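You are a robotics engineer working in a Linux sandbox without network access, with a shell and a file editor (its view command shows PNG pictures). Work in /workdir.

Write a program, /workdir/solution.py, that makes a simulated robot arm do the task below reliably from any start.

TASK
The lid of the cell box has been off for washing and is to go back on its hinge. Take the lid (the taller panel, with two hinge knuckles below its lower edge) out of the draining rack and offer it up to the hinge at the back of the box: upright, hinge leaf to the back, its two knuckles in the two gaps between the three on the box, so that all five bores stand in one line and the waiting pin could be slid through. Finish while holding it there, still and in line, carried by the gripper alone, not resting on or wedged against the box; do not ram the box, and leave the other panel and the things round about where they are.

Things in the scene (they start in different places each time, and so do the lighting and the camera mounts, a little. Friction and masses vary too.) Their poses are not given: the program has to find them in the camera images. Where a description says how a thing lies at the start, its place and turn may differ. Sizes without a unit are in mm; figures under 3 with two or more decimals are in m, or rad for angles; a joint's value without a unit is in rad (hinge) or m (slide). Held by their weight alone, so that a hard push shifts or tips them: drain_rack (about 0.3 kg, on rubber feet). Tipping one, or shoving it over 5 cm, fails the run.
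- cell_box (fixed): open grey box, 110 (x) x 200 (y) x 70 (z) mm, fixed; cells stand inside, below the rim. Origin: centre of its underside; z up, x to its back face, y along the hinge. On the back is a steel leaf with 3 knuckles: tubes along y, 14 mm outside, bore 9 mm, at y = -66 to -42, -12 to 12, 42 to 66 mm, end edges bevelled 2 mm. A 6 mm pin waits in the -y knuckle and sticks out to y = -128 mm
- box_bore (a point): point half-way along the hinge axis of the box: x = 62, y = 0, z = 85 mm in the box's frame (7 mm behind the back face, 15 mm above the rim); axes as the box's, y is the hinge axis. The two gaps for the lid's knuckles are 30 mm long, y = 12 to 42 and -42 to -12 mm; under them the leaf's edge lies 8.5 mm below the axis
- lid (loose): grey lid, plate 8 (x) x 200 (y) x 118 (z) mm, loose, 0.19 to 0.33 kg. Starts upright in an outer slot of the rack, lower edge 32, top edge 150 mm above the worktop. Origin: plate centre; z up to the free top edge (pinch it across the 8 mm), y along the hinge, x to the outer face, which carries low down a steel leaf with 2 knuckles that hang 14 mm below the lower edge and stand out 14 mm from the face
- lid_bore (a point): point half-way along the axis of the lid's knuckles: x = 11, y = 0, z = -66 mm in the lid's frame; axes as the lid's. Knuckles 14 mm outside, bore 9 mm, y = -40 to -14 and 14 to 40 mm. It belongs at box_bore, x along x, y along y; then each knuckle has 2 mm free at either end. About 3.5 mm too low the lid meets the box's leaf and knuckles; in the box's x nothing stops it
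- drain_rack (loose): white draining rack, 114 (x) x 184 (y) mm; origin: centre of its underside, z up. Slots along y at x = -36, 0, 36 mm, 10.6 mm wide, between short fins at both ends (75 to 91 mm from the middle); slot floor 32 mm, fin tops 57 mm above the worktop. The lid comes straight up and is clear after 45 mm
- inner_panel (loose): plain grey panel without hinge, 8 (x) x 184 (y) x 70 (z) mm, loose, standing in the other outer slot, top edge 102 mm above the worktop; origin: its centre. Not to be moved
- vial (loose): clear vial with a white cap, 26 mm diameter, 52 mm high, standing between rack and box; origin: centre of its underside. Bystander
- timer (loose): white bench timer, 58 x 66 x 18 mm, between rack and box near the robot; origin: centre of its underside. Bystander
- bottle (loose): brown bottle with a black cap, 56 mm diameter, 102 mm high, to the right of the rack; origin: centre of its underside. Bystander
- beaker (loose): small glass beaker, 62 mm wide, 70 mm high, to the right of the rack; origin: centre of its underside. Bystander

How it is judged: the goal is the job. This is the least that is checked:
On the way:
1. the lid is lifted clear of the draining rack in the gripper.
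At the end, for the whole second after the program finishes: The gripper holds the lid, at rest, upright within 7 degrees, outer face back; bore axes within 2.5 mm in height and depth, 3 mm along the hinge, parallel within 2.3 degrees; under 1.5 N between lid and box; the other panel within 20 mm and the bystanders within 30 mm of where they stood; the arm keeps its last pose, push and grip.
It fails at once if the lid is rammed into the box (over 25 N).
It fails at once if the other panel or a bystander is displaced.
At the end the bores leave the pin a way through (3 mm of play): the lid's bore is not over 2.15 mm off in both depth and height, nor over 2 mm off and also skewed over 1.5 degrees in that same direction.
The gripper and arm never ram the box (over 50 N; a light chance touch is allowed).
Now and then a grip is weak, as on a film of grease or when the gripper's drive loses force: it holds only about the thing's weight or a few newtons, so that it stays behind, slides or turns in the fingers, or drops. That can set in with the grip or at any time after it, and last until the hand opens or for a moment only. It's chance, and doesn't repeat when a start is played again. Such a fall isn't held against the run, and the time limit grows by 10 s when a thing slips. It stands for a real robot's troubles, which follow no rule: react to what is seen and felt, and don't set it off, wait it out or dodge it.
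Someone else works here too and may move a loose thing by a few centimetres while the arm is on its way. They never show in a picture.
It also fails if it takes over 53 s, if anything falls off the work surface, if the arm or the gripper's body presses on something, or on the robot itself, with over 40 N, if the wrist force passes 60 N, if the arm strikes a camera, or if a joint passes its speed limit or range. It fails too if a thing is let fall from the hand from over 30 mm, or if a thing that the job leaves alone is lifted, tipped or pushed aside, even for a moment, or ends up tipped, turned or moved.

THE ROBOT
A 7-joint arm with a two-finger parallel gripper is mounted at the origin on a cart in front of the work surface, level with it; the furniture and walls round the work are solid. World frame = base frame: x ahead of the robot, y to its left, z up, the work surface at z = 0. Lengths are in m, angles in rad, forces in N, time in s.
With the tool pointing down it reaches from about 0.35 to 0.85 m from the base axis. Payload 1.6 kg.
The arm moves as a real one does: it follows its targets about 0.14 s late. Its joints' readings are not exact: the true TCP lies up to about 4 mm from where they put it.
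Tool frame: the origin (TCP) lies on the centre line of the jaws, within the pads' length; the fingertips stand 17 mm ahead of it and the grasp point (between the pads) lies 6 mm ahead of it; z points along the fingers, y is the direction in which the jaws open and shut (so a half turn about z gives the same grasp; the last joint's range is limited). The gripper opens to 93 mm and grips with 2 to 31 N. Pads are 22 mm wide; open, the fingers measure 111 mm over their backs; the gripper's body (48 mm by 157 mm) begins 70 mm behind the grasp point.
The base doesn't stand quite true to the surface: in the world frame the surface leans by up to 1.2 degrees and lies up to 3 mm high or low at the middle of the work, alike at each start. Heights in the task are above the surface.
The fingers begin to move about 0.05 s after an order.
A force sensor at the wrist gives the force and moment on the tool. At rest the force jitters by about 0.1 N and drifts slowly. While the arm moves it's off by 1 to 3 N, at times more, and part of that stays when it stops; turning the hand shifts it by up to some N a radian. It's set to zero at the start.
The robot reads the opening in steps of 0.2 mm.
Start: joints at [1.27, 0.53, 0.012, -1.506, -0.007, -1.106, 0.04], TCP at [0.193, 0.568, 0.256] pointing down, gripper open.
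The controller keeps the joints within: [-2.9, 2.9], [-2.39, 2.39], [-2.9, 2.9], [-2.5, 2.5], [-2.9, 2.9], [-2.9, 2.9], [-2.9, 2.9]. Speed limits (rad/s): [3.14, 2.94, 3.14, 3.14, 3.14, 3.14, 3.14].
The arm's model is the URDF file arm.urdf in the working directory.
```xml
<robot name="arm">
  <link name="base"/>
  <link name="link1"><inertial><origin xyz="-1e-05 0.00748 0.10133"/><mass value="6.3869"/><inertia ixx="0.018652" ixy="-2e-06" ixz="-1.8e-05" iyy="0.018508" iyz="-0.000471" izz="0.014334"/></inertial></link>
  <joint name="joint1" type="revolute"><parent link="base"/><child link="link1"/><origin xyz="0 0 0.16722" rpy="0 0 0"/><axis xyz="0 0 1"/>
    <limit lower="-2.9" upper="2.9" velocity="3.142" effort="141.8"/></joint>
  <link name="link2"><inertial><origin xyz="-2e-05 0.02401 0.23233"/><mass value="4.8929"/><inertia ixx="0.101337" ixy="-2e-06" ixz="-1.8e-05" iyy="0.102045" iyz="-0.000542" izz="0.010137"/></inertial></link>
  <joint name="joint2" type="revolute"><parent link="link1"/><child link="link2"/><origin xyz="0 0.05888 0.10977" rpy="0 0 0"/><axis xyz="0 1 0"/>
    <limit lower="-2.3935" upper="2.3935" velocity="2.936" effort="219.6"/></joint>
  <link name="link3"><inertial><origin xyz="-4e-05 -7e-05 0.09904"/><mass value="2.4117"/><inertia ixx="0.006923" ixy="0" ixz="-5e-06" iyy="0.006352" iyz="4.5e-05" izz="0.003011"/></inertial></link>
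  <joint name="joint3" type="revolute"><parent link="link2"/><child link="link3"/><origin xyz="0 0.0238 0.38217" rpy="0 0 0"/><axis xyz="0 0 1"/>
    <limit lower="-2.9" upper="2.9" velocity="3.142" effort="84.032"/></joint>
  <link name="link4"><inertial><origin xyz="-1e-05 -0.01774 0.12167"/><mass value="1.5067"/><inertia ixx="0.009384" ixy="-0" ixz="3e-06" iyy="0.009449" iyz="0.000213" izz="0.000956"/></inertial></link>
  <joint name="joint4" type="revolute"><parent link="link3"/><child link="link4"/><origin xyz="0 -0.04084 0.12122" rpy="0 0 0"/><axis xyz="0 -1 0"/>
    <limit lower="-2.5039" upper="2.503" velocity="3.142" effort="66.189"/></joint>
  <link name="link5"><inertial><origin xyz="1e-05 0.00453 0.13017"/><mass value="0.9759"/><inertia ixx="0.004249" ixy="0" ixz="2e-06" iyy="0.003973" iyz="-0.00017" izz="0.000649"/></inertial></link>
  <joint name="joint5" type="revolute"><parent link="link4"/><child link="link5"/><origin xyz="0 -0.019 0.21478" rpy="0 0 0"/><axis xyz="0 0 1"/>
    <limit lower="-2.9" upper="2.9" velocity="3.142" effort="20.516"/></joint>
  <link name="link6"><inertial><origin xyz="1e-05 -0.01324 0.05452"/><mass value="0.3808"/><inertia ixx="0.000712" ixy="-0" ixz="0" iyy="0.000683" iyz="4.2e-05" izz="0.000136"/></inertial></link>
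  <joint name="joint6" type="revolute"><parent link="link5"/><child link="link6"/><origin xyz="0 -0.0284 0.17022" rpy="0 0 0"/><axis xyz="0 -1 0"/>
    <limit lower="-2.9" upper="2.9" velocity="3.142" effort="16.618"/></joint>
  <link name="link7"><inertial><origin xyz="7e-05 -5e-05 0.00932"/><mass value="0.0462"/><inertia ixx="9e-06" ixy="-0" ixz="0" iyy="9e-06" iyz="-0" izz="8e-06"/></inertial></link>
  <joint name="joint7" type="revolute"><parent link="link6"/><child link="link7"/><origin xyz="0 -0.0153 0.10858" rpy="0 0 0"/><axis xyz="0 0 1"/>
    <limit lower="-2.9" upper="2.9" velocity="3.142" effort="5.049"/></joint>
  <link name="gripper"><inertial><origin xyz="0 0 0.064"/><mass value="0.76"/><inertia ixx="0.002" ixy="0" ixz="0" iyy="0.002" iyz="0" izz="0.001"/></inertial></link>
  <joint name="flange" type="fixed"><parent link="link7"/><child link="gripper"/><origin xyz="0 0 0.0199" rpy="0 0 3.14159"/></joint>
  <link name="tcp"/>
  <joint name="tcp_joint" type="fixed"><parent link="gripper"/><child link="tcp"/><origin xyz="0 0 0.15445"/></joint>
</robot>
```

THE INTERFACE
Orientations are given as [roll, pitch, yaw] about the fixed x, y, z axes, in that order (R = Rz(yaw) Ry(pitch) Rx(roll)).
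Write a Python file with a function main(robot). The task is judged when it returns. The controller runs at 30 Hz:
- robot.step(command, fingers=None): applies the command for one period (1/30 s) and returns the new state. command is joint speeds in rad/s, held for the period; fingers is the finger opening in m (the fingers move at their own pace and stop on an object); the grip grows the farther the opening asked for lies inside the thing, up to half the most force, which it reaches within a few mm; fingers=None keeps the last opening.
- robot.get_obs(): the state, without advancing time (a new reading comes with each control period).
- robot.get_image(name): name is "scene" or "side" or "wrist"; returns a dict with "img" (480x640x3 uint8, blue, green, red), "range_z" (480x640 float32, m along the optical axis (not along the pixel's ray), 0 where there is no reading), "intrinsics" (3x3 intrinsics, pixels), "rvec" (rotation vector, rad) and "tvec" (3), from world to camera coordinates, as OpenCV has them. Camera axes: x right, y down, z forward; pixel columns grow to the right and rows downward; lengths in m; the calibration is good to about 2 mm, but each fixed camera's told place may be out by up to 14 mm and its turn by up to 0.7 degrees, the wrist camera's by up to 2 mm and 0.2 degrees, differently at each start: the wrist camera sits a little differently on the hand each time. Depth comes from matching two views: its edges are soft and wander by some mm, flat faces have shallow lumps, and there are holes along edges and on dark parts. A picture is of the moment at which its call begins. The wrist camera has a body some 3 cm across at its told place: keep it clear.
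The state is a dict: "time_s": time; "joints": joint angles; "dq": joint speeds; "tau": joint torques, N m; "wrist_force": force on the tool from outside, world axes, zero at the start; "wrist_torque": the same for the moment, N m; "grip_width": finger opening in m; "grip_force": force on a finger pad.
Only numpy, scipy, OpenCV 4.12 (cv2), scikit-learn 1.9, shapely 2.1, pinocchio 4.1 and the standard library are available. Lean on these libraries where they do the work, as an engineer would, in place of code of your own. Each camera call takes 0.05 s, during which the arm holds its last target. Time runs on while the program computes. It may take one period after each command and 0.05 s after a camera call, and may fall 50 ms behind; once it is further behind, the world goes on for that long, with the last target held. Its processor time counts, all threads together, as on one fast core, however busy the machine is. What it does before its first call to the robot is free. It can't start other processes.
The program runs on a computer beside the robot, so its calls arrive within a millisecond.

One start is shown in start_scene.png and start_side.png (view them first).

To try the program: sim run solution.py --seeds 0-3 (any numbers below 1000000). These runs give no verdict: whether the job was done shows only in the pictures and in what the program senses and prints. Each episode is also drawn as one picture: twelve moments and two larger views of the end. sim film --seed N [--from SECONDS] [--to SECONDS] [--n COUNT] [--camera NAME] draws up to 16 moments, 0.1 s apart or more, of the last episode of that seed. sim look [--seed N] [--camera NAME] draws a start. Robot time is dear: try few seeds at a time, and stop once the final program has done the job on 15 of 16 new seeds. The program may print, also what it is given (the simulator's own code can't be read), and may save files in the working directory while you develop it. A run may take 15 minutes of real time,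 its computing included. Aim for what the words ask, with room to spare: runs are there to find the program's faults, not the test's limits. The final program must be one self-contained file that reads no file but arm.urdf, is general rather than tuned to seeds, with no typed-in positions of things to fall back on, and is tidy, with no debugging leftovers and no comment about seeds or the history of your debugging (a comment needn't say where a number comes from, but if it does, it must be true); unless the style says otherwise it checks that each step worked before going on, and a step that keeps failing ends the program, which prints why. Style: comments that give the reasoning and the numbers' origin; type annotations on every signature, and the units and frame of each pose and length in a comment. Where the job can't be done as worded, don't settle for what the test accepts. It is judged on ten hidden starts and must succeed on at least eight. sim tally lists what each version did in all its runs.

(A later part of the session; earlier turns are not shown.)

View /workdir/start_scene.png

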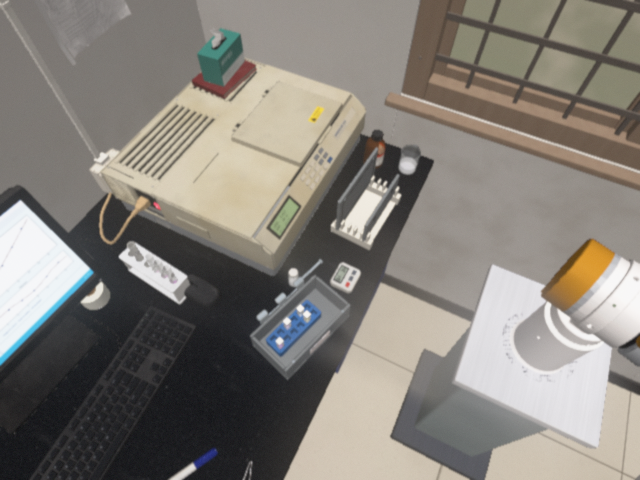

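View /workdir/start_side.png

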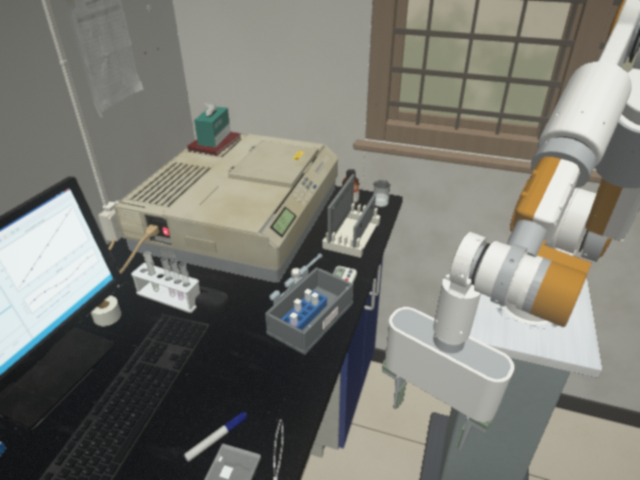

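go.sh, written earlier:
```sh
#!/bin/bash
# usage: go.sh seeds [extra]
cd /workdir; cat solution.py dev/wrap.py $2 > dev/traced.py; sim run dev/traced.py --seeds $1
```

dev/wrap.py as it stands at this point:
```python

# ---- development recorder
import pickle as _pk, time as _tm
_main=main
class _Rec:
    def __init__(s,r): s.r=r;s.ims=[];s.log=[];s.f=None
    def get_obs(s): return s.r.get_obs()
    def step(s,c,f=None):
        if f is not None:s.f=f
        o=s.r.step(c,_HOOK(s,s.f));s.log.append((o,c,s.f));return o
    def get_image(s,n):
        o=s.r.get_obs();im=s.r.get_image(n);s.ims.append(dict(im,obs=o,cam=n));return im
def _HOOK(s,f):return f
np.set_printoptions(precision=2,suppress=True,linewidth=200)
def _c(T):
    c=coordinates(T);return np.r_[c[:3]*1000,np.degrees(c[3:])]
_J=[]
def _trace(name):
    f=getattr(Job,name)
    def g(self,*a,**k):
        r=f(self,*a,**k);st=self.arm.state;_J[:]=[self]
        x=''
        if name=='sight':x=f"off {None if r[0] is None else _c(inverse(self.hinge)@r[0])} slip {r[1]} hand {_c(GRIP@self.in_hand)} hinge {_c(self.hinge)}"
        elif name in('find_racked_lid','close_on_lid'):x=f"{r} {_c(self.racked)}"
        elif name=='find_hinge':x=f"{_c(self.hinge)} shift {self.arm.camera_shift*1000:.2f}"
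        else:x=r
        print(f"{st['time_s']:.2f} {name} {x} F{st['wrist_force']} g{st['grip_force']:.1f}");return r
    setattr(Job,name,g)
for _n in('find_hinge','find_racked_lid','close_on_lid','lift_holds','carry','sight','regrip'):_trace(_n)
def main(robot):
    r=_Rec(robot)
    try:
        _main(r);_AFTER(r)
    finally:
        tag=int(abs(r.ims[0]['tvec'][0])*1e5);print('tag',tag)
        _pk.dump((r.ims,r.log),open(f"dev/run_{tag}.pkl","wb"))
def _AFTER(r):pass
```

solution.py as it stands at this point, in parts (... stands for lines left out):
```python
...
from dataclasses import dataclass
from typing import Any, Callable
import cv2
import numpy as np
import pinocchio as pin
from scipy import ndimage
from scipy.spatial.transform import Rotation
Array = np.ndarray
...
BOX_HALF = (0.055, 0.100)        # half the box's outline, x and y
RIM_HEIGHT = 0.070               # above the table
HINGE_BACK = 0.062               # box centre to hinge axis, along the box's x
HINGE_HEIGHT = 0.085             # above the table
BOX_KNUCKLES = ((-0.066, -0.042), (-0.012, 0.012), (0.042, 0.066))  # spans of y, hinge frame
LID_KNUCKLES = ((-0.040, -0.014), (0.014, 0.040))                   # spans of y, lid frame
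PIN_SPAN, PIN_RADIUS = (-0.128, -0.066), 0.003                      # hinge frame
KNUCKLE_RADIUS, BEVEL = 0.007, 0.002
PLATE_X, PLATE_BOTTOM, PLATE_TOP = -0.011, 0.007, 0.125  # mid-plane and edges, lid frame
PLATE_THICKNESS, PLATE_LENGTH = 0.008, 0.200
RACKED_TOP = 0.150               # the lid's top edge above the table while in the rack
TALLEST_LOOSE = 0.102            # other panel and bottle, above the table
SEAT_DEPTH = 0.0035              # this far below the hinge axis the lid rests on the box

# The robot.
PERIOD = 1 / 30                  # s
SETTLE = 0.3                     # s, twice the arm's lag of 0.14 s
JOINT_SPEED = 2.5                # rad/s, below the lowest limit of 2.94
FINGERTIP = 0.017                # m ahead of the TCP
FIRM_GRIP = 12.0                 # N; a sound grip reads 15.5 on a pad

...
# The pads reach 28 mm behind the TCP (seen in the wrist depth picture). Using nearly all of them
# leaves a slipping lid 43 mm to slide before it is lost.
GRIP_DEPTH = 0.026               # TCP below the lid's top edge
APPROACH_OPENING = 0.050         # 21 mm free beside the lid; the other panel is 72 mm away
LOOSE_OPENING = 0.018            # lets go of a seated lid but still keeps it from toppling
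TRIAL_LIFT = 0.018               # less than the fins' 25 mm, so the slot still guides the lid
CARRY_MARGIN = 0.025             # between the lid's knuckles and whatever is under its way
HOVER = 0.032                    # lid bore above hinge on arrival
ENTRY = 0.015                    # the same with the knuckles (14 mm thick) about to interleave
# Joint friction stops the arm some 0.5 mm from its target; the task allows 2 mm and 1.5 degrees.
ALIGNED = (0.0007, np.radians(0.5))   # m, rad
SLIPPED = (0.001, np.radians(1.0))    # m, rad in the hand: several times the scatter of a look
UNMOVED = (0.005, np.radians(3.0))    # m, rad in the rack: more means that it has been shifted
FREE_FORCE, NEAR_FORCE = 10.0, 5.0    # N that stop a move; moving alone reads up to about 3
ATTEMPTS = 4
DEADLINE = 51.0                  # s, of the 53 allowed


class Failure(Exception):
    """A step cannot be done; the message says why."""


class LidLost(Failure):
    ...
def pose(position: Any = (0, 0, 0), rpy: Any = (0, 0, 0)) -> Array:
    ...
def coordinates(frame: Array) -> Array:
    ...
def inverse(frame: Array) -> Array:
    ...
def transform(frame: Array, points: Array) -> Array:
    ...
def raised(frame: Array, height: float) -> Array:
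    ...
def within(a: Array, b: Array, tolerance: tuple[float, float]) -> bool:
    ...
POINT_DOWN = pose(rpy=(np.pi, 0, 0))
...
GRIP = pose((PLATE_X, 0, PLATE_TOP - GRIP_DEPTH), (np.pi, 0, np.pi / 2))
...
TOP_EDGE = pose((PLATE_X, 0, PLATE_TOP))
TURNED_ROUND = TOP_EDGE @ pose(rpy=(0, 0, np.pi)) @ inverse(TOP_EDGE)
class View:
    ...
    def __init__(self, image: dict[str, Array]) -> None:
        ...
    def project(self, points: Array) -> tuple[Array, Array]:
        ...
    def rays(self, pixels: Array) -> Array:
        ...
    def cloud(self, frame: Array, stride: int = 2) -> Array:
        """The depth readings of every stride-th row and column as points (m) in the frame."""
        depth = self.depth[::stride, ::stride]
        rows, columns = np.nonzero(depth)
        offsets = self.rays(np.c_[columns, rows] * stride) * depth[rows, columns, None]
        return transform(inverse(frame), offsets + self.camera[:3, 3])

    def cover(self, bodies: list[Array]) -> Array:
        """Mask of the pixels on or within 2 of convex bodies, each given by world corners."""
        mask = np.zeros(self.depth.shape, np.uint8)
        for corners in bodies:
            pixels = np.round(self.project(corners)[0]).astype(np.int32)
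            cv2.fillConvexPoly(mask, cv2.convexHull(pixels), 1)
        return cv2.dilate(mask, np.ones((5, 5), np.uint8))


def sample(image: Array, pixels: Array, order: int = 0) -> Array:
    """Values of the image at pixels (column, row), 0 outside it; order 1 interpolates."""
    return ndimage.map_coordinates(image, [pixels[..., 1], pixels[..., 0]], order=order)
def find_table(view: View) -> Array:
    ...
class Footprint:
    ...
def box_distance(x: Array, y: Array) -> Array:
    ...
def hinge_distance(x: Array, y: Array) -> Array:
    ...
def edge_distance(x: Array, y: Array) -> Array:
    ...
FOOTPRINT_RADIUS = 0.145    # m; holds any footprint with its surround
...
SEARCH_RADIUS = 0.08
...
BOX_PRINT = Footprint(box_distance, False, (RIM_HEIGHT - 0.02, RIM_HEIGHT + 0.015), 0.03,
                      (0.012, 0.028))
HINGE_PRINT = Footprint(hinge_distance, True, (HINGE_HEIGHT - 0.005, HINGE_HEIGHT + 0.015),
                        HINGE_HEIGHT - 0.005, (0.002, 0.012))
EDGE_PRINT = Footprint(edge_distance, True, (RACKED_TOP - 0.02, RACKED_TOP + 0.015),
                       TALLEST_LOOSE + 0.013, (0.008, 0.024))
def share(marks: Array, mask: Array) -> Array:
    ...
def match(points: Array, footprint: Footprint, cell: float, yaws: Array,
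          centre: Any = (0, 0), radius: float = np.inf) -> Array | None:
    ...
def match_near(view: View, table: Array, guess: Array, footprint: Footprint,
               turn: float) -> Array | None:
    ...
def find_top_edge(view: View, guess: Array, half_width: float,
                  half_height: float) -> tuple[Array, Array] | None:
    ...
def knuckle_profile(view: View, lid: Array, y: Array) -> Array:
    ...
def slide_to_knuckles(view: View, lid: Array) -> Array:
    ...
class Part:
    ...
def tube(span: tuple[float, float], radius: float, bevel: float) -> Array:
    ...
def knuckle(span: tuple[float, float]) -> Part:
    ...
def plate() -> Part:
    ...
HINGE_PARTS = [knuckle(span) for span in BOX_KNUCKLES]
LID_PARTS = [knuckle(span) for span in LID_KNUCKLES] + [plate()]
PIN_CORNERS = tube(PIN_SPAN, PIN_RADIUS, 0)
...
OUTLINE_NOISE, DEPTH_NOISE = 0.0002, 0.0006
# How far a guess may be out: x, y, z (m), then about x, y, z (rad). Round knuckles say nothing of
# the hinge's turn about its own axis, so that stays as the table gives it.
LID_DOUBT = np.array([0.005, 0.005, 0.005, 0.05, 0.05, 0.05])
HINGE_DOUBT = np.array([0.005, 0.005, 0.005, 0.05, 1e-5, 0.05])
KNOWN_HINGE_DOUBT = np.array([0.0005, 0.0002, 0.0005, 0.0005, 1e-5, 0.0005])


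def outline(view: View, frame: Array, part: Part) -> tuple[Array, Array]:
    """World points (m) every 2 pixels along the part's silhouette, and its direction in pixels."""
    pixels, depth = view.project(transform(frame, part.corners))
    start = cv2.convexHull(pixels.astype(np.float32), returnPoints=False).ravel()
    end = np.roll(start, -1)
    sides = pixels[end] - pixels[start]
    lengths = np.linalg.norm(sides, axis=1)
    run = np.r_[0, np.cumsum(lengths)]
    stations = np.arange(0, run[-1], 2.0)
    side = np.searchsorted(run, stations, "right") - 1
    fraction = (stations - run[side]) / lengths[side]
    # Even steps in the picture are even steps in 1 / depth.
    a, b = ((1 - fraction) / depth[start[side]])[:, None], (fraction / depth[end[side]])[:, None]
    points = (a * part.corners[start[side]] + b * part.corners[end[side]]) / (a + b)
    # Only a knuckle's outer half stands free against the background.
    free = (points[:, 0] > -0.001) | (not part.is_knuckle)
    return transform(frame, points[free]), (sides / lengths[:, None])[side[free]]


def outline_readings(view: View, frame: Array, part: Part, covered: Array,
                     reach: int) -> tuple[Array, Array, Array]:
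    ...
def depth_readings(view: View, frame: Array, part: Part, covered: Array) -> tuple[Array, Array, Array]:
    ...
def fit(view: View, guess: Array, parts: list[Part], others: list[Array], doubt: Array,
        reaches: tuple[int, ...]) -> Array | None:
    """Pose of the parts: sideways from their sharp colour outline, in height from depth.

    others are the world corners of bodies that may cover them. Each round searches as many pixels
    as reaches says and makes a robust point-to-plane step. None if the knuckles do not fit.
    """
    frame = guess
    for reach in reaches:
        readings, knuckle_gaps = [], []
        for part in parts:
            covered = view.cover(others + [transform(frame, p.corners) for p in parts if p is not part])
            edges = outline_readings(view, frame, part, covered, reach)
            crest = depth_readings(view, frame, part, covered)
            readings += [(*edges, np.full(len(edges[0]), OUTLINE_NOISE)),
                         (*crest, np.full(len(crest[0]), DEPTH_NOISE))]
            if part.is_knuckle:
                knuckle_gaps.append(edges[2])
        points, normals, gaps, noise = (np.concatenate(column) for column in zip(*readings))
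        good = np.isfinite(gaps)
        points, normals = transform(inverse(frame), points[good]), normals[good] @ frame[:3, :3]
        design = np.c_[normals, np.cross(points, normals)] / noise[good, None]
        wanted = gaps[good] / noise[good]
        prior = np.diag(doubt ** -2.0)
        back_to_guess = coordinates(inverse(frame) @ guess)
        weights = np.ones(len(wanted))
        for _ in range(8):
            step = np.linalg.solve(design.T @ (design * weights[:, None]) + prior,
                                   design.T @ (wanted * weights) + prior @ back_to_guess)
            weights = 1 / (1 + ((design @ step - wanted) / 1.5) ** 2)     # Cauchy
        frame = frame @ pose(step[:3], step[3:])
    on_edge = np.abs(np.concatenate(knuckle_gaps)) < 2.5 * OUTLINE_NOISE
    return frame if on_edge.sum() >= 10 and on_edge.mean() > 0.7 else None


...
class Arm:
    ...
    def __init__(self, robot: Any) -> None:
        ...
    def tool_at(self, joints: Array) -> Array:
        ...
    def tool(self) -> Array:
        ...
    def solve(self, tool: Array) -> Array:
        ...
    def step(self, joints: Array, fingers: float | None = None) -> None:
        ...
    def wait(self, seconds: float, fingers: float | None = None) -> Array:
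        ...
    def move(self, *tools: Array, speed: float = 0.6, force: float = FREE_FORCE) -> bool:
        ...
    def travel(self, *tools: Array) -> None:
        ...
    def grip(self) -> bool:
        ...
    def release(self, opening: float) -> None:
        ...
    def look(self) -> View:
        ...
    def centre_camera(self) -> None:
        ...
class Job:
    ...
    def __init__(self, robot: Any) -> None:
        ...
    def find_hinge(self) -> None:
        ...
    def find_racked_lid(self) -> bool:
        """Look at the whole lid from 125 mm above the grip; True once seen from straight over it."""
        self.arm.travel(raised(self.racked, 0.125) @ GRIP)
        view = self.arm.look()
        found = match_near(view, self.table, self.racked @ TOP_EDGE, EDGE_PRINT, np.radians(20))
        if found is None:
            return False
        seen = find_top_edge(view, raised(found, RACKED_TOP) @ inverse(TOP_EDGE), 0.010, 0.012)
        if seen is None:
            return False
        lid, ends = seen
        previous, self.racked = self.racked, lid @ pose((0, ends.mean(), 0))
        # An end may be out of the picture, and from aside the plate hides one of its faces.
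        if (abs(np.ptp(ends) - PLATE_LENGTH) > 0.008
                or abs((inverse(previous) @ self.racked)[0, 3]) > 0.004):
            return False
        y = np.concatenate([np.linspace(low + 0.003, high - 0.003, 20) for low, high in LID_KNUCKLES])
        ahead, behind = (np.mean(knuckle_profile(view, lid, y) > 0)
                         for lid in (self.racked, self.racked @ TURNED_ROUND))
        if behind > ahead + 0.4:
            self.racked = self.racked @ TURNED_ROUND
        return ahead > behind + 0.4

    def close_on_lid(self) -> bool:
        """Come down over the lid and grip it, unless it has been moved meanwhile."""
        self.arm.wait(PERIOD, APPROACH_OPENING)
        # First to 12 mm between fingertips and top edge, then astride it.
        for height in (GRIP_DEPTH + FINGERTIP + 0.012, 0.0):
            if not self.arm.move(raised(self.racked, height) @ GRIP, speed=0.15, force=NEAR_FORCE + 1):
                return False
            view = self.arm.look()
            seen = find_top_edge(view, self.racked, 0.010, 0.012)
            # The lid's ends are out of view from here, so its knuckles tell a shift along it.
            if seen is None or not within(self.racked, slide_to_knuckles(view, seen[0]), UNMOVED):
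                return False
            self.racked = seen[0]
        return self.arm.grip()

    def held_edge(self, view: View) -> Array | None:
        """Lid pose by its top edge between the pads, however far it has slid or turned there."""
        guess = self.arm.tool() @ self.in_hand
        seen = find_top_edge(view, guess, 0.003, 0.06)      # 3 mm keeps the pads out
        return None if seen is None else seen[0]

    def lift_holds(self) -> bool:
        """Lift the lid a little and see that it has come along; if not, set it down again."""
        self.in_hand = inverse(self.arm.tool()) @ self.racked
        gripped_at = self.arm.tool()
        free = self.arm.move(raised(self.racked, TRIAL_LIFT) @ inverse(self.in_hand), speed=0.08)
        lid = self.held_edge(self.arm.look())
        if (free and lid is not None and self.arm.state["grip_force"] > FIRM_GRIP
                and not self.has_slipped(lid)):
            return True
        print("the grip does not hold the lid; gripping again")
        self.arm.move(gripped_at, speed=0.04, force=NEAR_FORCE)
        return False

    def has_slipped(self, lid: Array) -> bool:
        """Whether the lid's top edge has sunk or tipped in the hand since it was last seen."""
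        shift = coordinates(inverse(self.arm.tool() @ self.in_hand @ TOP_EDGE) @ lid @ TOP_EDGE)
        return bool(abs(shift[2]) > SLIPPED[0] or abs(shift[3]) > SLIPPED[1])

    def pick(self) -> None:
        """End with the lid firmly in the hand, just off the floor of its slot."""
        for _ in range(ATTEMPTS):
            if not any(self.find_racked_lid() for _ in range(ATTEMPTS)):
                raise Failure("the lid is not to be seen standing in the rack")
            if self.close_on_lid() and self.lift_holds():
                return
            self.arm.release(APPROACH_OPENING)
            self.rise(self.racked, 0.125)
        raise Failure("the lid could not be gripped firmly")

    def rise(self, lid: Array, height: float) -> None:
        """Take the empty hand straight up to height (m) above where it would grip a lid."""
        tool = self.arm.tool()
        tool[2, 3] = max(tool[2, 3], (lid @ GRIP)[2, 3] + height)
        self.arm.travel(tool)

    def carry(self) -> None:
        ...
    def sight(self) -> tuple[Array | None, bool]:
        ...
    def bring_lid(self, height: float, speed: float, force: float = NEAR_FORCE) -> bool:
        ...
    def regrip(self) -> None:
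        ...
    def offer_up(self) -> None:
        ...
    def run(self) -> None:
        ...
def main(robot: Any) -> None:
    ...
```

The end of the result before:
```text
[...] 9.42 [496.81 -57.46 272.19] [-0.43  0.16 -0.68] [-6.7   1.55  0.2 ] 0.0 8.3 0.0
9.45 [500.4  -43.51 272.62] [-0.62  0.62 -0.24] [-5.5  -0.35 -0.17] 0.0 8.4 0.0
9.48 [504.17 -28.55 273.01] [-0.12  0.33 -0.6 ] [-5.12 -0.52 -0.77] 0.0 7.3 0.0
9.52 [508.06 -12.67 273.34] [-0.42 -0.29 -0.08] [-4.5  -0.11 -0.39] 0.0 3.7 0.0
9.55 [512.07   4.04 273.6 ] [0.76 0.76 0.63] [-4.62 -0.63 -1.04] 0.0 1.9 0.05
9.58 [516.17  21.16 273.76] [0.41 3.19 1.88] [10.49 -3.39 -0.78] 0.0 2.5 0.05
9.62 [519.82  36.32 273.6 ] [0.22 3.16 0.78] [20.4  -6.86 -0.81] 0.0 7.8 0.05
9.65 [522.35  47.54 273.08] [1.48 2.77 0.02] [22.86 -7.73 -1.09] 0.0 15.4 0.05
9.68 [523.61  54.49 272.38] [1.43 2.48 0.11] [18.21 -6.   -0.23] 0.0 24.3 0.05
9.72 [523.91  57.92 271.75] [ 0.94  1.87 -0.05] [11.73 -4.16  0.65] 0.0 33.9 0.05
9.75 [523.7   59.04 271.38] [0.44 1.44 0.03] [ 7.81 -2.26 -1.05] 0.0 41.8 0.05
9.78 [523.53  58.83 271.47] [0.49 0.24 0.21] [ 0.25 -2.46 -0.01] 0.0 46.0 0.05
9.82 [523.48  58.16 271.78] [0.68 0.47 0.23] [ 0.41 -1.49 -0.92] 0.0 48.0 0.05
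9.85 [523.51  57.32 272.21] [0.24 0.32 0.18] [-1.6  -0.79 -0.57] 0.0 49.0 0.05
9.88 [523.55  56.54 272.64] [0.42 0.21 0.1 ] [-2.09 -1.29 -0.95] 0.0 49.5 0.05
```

```bash
cd /workdir; python3 - <<'E'
s=open('solution.py').read()
def rep(a,b):
    global s
    assert s.count(a)==1,(a,s.count(a));s=s.replace(a,b)
def between(a,b,new):
    global s
    i=s.index(a);j=s.index(b,i);s=s[:i]+new+s[j:]
rep('''FREE_FORCE, NEAR_FORCE = 10.0, 5.0    # N that stop a move; moving alone reads up to about 3
ATTEMPTS = 4
''','''# Changes of wrist force (N) that stop a move. Brisk moves alone read up to 3 N, slow ones under 1.
FREE_FORCE = 10.0                # in free space, and when taking up the lid's weight
FINGER_FORCE = 6.0               # fingers passing along the lid
TOUCH_FORCE = 1.8                # lowering the lid: less than its weight, so a slip stops it too
TOUCH_SPEED = 0.03               # m/s; a hard contact then adds some 10 N in one period
ATTEMPTS = 4                     # tries of one step
LOOKS = 30                       # rounds of looking and correcting at the hinge; 4 are usual
''')
rep('''HOVER = 0.032                    # lid bore above hinge on arrival
''','''HOVER = 0.030                    # lid bore above hinge on arrival: a fall from here stays in hand
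''')
rep("speed=0.15, force=NEAR_FORCE + 1)","speed=0.15, force=FINGER_FORCE)")
rep("seen = find_top_edge(view, raised(found, RACKED_TOP) @ inverse(TOP_EDGE), 0.010, 0.012)",
    "# Up to 25 mm too high: a lid that has fallen back may have caught on a fin.\n        seen = find_top_edge(view, raised(found, RACKED_TOP) @ inverse(TOP_EDGE), 0.010, 0.025)")
between('    def held_edge','    def pick','''    def held_edge(self, view: View) -> Array | None:
        """Lid pose by its top edge between the pads, however far it has slid or turned there."""
        guess = self.arm.tool() @ self.in_hand
        seen = find_top_edge(view, guess, 0.003, 0.06)      # 3 mm keeps the pads out
        return None if seen is None else seen[0]

    def measure_lid(self, view: View) -> tuple[Array | None, bool]:
        """The held lid's exact pose, if it can be fitted, and whether the grip is seen to be sound.

        It is sound if it has its force and the top edge has not sunk or tipped since the last look.
        """
        guess = self.held_edge(view)
        if guess is None:
            return None, False
        shift = coordinates(inverse(self.arm.tool() @ self.in_hand @ TOP_EDGE) @ guess @ TOP_EDGE)
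        sound = bool(abs(shift[2]) < SLIPPED[0] and abs(shift[3]) < SLIPPED[1]
                     and self.arm.state["grip_force"] > FIRM_GRIP)
        # Once the knuckles are interleaved, depth cannot tell the lid's from the box's.
        if np.linalg.norm((guess - self.hinge)[:3, 3]) > ENTRY / 2:
            guess = slide_to_knuckles(view, guess)
        lid = fit(view, guess, LID_PARTS, bodies(self.hinge, HINGE_PARTS), LID_DOUBT, (6, 4, 3, 2))
        if lid is not None:
            self.in_hand = inverse(self.arm.tool()) @ lid
        return lid, sound

    def lift_holds(self) -> bool:
        """Lift the lid a little and see that it has come along; if not, set it down again."""
        gripped_at = self.arm.tool()
        self.in_hand = inverse(gripped_at) @ self.racked
        free = self.arm.move(raised(self.racked, TRIAL_LIFT) @ inverse(self.in_hand), speed=0.08)
        if free and self.measure_lid(self.arm.look())[1]:
            return True
        print("the lid does not come up soundly; gripping again")
        self.arm.move(gripped_at, speed=TOUCH_SPEED, force=TOUCH_FORCE)
        return False

''')
between('    def sight','    def run','''    def sight(self) -> tuple[Array, bool]:
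        """Measure lid and hinge in one picture: the lid's pose, and whether the grip is sound."""
        for _ in range(ATTEMPTS):
            view = self.arm.look()
            lid, sound = self.measure_lid(view)
            if lid is None:
                self.arm.wait(0.1)
                continue
            others = bodies(lid, LID_PARTS) + [transform(self.hinge, PIN_CORNERS)]
            hinge = fit(view, self.hinge, HINGE_PARTS, others, KNOWN_HINGE_DOUBT, (3, 2))
            if hinge is not None:       # from higher up, the lid may hide it all
                self.hinge = hinge
            return lid, sound
        raise Failure("the lid's knuckles are not to be seen from the wrist")

    def bring_lid(self, height: float, force: float = TOUCH_FORCE) -> None:
        """Move the lid's bore towards height (m) above the hinge axis, as far as force (N) allows."""
        speed = TOUCH_SPEED if height < ENTRY else 2 * TOUCH_SPEED
        self.arm.move(raised(self.hinge, height) @ inverse(self.in_hand), speed=speed, force=force)

    def regrip(self, lid: Array) -> None:
        """Let go of the lid, which rests on the hinge, take a fresh, full grip and lift it again.

        The two leaves and the knuckles form a notch that carries the lid, while the barely opened
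        fingers keep it upright.
        """
        print("the grip has weakened; resting the lid on the hinge and gripping again")
        self.arm.release(LOOSE_OPENING)
        self.arm.move(lid @ GRIP, speed=2 * TOUCH_SPEED, force=FINGER_FORCE)
        if not self.arm.grip():
            raise LidLost("the lid fell off the hinge")
        self.in_hand = inverse(self.arm.tool()) @ lid
        edge = self.held_edge(self.arm.look())      # the mark that a new slip is told from
        if edge is not None:
            self.in_hand = inverse(self.arm.tool()) @ edge
        self.bring_lid(ENTRY, FREE_FORCE)

    def offer_up(self) -> None:
        """Lower the lid between the box's knuckles, and correct until it hangs free and in line."""
        hanging = np.array(self.arm.state["wrist_force"])   # N, world: lid's weight, sensor's drift
        weak, regrips, settled = False, 0, False
        for _ in range(LOOKS):
            lid, sound = self.sight()
            weak = (weak or not sound) and regrips < ATTEMPTS
            offset = coordinates(inverse(self.hinge) @ lid)
            aligned = within(self.hinge, lid, ALIGNED)
            if aligned and settled and not weak:
                print(f"holding the lid in line; off by {np.round(offset[:3] * 1000, 2)} mm and "
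                      f"{np.round(np.degrees(offset[3:]), 2)} degrees in the hinge frame")
                return
            settled = False
            # Half the knuckles' 2 mm of end play, and a skew that costs 1 mm at the outer ones.
            over_gaps = np.abs(offset[:2]).max() < 0.001 and np.abs(offset[3:]).max() < np.radians(1)
            if offset[2] > ENTRY + 0.003 or (offset[2] > ENTRY / 2 and not over_gaps):
                self.bring_lid(ENTRY)
            elif weak and offset[2] > -SEAT_DEPTH / 2:
                self.bring_lid(-SEAT_DEPTH)
            elif weak:
                self.regrip(lid)
                weak, regrips = False, regrips + 1
            elif not aligned:
                # Raising a lid that rests on the box takes up its weight, which is no collision.
                self.bring_lid(0.0, TOUCH_FORCE if offset[2] > -SEAT_DEPTH / 2 else FREE_FORCE)
            elif np.linalg.norm(self.arm.wait(0.3) - hanging) < CONTACT_FORCE:
                settled = True
            else:
                print("the lid may be touching the box; backing off to weigh it again")
                self.bring_lid(ENTRY, FREE_FORCE)
                hanging = self.arm.wait(0.2)
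        raise Failure("the lid does not stay in line with the hinge")

''')
rep('''SEAT_DEPTH = 0.0035              # this far below the hinge axis the lid rests on the box
''','''SEAT_DEPTH = 0.0035              # this far below the hinge axis the lid rests on the box
CONTACT_FORCE = 1.5              # N, the most allowed between lid and box at the end
''')
rep('''def outline(view''','''def bodies(frame: Array, parts: list[Part]) -> list[Array]:
    """The world corners (m) of each of the parts."""
    return [transform(frame, part.corners) for part in parts]


def outline(view''')
rep("view.cover(others + [transform(frame, p.corners) for p in parts if p is not part])","view.cover(others + bodies(frame, [p for p in parts if p is not part]))")
rep('''    def cover(self, bodies: list[Array]) -> Array:
        """Mask of the pixels on or within 2 of convex bodies, each given by world corners."""
        mask = np.zeros(self.depth.shape, np.uint8)
        for corners in bodies:
            pixels = np.round(self.project(corners)[0]).astype(np.int32)
            cv2.fillConvexPoly(mask, cv2.convexHull(pixels), 1)
''','''    def cover(self, solids: list[Array]) -> Array:
        """Mask of the pixels on or within 2 of convex solids, each given by world corners (m)."""
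        mask = np.zeros(self.depth.shape, np.uint8)
        for corners in solids:
            pixels, depth = self.project(corners)
            if depth.min() > 0.02:      # what reaches behind the camera is far out of its view
                cv2.fillConvexPoly(mask, cv2.convexHull(np.round(pixels).astype(np.int32)), 1)
''')
open('solution.py','w').write(s)
s=open('dev/wrap.py').read()
rep("slip {r[1]}","sound {r[1]}")
open('dev/wrap.py','w').write(s)
E
cat > dev/slip2.py <<'E'
_ST={'t0':None,'done':False,'mode':None}
def _HOOK(s,f):
    if not s.log:return f
    o=s.log[-1][0];t=o['time_s']
    if _ST['mode'] is None:_ST['mode']=MODES.get(int(abs(s.ims[0]['tvec'][0])*1e5),(99,99,0));print('mode',_ST['mode'])
    delay,dur,w=_ST['mode'][:3]
    if _ST['t0'] is None and o['grip_force']>1:_ST['t0']=t
    if _ST['t0'] is None or _ST['done']:return f
    if f>0.01 and t>_ST['t0']+delay:_ST['done']=True;return f
    if delay<=t-_ST['t0']<delay+dur:return w
    return f
# 0: brief release in the carry; 1: off-centre grip that weakens; 2: release during last descent; 3: release just above the slot
MODES={46907:(2.2,.034,.0081),51543:(2.0,99,.00795),47504:(4.75,.2,.0083),48534:(1.35,.3,.0083)}
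_col=Job.close_on_lid
def _c2(self):
    if _ST['mode']==MODES[51543]:
        g=self.arm.grip
        def g2():
            self.arm.grip=g;self.arm.move(self.racked@pose((0,.012,0))@GRIP);return g()
        self.arm.grip=g2
    return _col(self)
Job.close_on_lid=_c2
E
dev/go.sh 0-3 dev/slip2.py | cut -c1-190
```

```text
seed 0: ran (15.42 s, 0.66 s of it while the program computed)
  peaks (forces smoothed over 0.04 s; joint_speed as a share of its limit): {'wrist_N': 4.21, 'joint_speed': 0.46}
  printed:
    mode (2.2, 0.034, 0.0081)
    2.21 find_hinge [581.26 351.72  88.06   0.23   1.02 -16.09] shift -0.19 F[-0.66  0.3  -0.15] g0.0
    4.59 find_racked_lid False [556.69 -88.85  27.52   0.23   0.85   8.2 ] F[-0.51  0.18 -0.16] g0.0
    5.33 find_racked_lid True [557.03 -88.49  27.6    0.2    0.85   8.24] F[-0.71 -0.02 -0.1 ] g0.0
    8.18 close_on_lid True [556.68 -88.48  27.66   0.23   0.85   8.19] F[-0.5   0.29  0.57] g15.5
    8.91 lift_holds True F[-0.82 -0.13 -2.78] g15.5
    11.66 carry None F[-0.1  -0.06 -2.45] g15.5
    11.66 sight off [ 0.47 -0.44 30.55  0.05 -0.07 -0.02] sound True hand [-0.56 -1.25 -0.91  0.07  0.26  0.07] hinge [581.15 351.75  88.14   0.23   1.02 -16.09] F[-0.1  -0.06 -2.45] g15.5
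    12.44 sight off [ 0.16 -0.1  15.19 -0.25  0.01  0.01] sound True hand [-0.56 -1.23 -0.81 -0.15  0.28  0.08] hinge [581.15 351.68  88.02   0.23   1.02 -16.09] F[-0.38  0.49 -2.59] g15.5
    13.72 sight off [ 0.21  0.26  0.41  0.15 -0.03  0.05] sound True hand [-0.56 -1.23 -0.87 -0.04  0.31  0.11] hinge [581.13 351.59  88.2    0.22   1.02 -16.09] F[-0.55 -0.02 -2.68] g15.5
    14.07 sight off [ 0.23  0.12  0.27  0.2  -0.02  0.04] sound True hand [-0.56 -1.24 -0.87  0.    0.31  0.12] hinge [581.12 351.6   88.29   0.22   1.02 -16.09] F[-0.16  0.14 -2.78] g15.5
    holding the lid in line; off by [0.23 0.12 0.27] mm and [ 0.2  -0.02  0.04] degrees in the hinge frame
    tag 46907
seed 1: ran (22.24 s, 0.66 s of it while the program computed)
  peaks (forces smoothed over 0.04 s; joint_speed as a share of its limit): {'wrist_N': 4.39, 'joint_speed': 0.55}
  printed:
    mode (2.0, 99, 0.00795)
    2.24 find_hinge [605.32 375.72  87.85   0.53   0.65  15.98] shift 1.81 F[ 0.64  0.56 -0.07] g0.0
    4.79 find_racked_lid True [ 485.73 -138.18   28.66    0.13    0.75    5.39] F[0.24 0.54 0.15] g0.0
    8.03 close_on_lid True [ 484.89 -138.4    28.75    0.07    0.75    5.37] F[-0.14  0.44  2.85] g15.5
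    the lid does not come up soundly; gripping again
    9.35 lift_holds False F[-0.32 -0.03 -0.73] g15.5
    11.32 find_racked_lid True [ 485.46 -135.82   28.75    0.13    0.75    5.46] F[0.4  0.43 0.18] g0.0
    14.76 close_on_lid True [ 484.83 -135.89   28.72    0.13    0.75    5.47] F[-0.06  0.61  2.44] g15.5
    15.49 lift_holds True F[ 0.4   0.25 -3.01] g15.5
    18.44 carry None F[ 0.33  0.68 -2.55] g15.5
    18.44 sight off [-0.09 -0.57 30.77 -0.11  0.02 -0.01] sound True hand [ -0.33 -13.8   -0.67   0.1    0.2    0.09] hinge [605.27 375.93  87.96   0.53   0.65  15.99] F[ 0.33  0.68 -2.55] g
    19.26 sight off [ 0.08 -0.05 15.07  0.   -0.    0.03] sound True hand [ -0.35 -13.76  -0.72   0.12   0.21   0.11] hinge [605.26 375.84  87.87   0.53   0.65  15.98] F[ 0.33  0.22 -3.02] g
    20.54 sight off [ 0.38 -0.02  0.55  0.08 -0.11  0.04] sound True hand [ -0.35 -13.65  -0.78   0.19   0.15   0.15] hinge [605.19 375.8   87.93   0.54   0.65  15.97] F[ 0.37  0.61 -2.85] g
    20.89 sight off [ 0.36 -0.17  0.57  0.01 -0.11  0.04] sound True hand [ -0.33 -13.73  -0.71   0.14   0.15   0.15] hinge [605.18 375.77  87.93   0.54   0.65  15.96] F[ 0.27  0.58 -2.89] g
    holding the lid in line; off by [ 0.36 -0.17  0.57] mm and [ 0.01 -0.11  0.04] degrees in the hinge frame
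    tag 51543
seed 2: ran (19.02 s, 0.62 s of it while the program computed)
  peaks (forces smoothed over 0.04 s; joint_speed as a share of its limit): {'wrist_N': 4.32, 'joint_speed': 0.34}
  printed:
    mode (4.75, 0.2, 0.0083)
    2.33 find_hinge [647.12 316.04  86.46   0.34   0.74 -13.63] shift 0.11 F[-0.22  0.05  0.19] g0.0
    4.48 find_racked_lid False [555.37  12.07  27.32   0.23   0.71  -7.53] F[0.05 0.14 0.2 ] g0.0
    5.23 find_racked_lid True [555.57  12.54  27.4    0.18   0.71  -7.58] F[ 0.05  0.06 -0.05] g0.0
    8.03 close_on_lid True [554.84  12.52  27.34   0.13   0.71  -7.58] F[ 0.18 -0.18  0.24] g15.5
    8.76 lift_holds True F[ 0.04  0.05 -3.32] g15.5
    11.38 carry None F[-0.13 -0.21 -2.91] g15.5
    11.38 sight off [ 0.34 -0.34 30.92  0.16 -0.09  0.06] sound True hand [-0.38 -1.92 -0.92  0.07  0.12  0.01] hinge [647.14 316.12  86.54   0.35   0.74 -13.63] F[-0.13 -0.21 -2.91] g15.5
    12.16 sight off [ 0.12 -0.1  15.03 -0.02 -0.02  0.05] sound True hand [-0.36 -1.93 -0.88  0.07  0.1   0.07] hinge [647.09 316.04  86.47   0.34   0.74 -13.63] F[ 0.04 -0.01 -3.04] g15.5
    13.04 sight off [ 0.25  0.19 -2.76 -0.16 -0.15 -0.13] sound False hand [ -0.29  -1.73 -14.    -0.12   0.04  -0.1 ] hinge [647.03 315.94  86.41   0.34   0.74 -13.63] F[ 0.05 -0.12 -2.86] 
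    the grip has weakened; resting the lid on the hinge and gripping again
    15.41 regrip None F[ 0.03 -0.06 -2.9 ] g15.5
    15.41 sight off [-0.12 -0.32 15.81  0.   -0.06  0.01] sound True hand [-0.22 -0.33 -1.35  0.04  0.04  0.07] hinge [647.04 315.97  86.5    0.34   0.74 -13.63] F[ 0.03 -0.06 -2.9 ] g15.5
    16.66 sight off [ 0.39  0.2   0.72  0.14 -0.06  0.1 ] sound True hand [-0.22 -0.22 -1.23  0.15  0.03  0.18] hinge [646.97 315.9   86.56   0.34   0.74 -13.63] F[ 0.29  0.18 -2.94] g15.5
    17.27 sight off [ 0.1  -0.56  0.48 -0.06 -0.   -0.06] sound True hand [-0.23 -0.23 -1.1   0.09  0.03  0.17] hinge [646.97 315.88  86.43   0.34   0.74 -13.62] F[-0.09 -0.   -3.02] g15.5
    17.62 sight off [ 0.19 -0.05  0.55  0.04 -0.05 -0.03] sound True hand [-0.22 -0.23 -1.22  0.17  0.01  0.16] hinge [646.97 315.89  86.55   0.34   0.74 -13.62] F[-0.03 -0.1  -3.03] g15.5
    holding the lid in line; off by [ 0.19 -0.05  0.55] mm and [ 0.04 -0.05 -0.03] degrees in the hinge frame
    tag 47504
seed 3: ran (14.38 s, 0.97 s of it while the program computed)
  peaks (forces smoothed over 0.04 s; joint_speed as a share of its limit): {'wrist_N': 4.54, 'joint_speed': 0.44}
  printed:
    mode (1.35, 0.3, 0.0083)
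    2.17 find_hinge [523.79 352.32  90.4    0.38   0.86   3.29] shift 0.41 F[-0.2   0.05 -0.29] g0.0
    4.75 find_racked_lid True [ 527.47 -192.5    29.01   -0.12    0.96  -14.52] F[-0.01 -0.02 -0.07] g0.0
    7.49 close_on_lid True [ 526.94 -192.38   28.62   -0.13    0.96  -14.39] F[-0.13 -0.21  0.3 ] g15.5
    8.22 lift_holds True F[-0.26 -0.09 -3.51] g15.5
    the lid dropped out of the fingers; looking for it in the rack
    10.71 find_racked_lid False [ 537.17 -186.25   28.69   -0.1     0.96  -14.09] F[-0.09 -0.04 -0.08] g0.0
    11.43 find_racked_lid False [ 537.3  -186.31   28.66   -0.14    0.96  -14.14] F[-0.11 -0.05 -0.27] g0.0
    12.19 find_racked_lid False [ 537.3  -186.13   28.69   -0.14    0.96  -14.13] F[-0.11 -0.02 -0.22] g0.0
    12.91 find_racked_lid False [ 537.36 -186.33   28.67   -0.14    0.96  -14.06] F[-0.05  0.15 -0.3 ] g0.0
    stopped: the lid is not to be seen standing in the rack
    tag 48534
seed 0 drawn, picture: /workdir/pics/film_29_0.png
seed 1 drawn, picture: /workdir/pics/film_29_1.png
seed 2 drawn, picture: /workdir/pics/film_29_2.png
seed 3 drawn, picture: /workdir/pics/film_29_3.png
4 run
```

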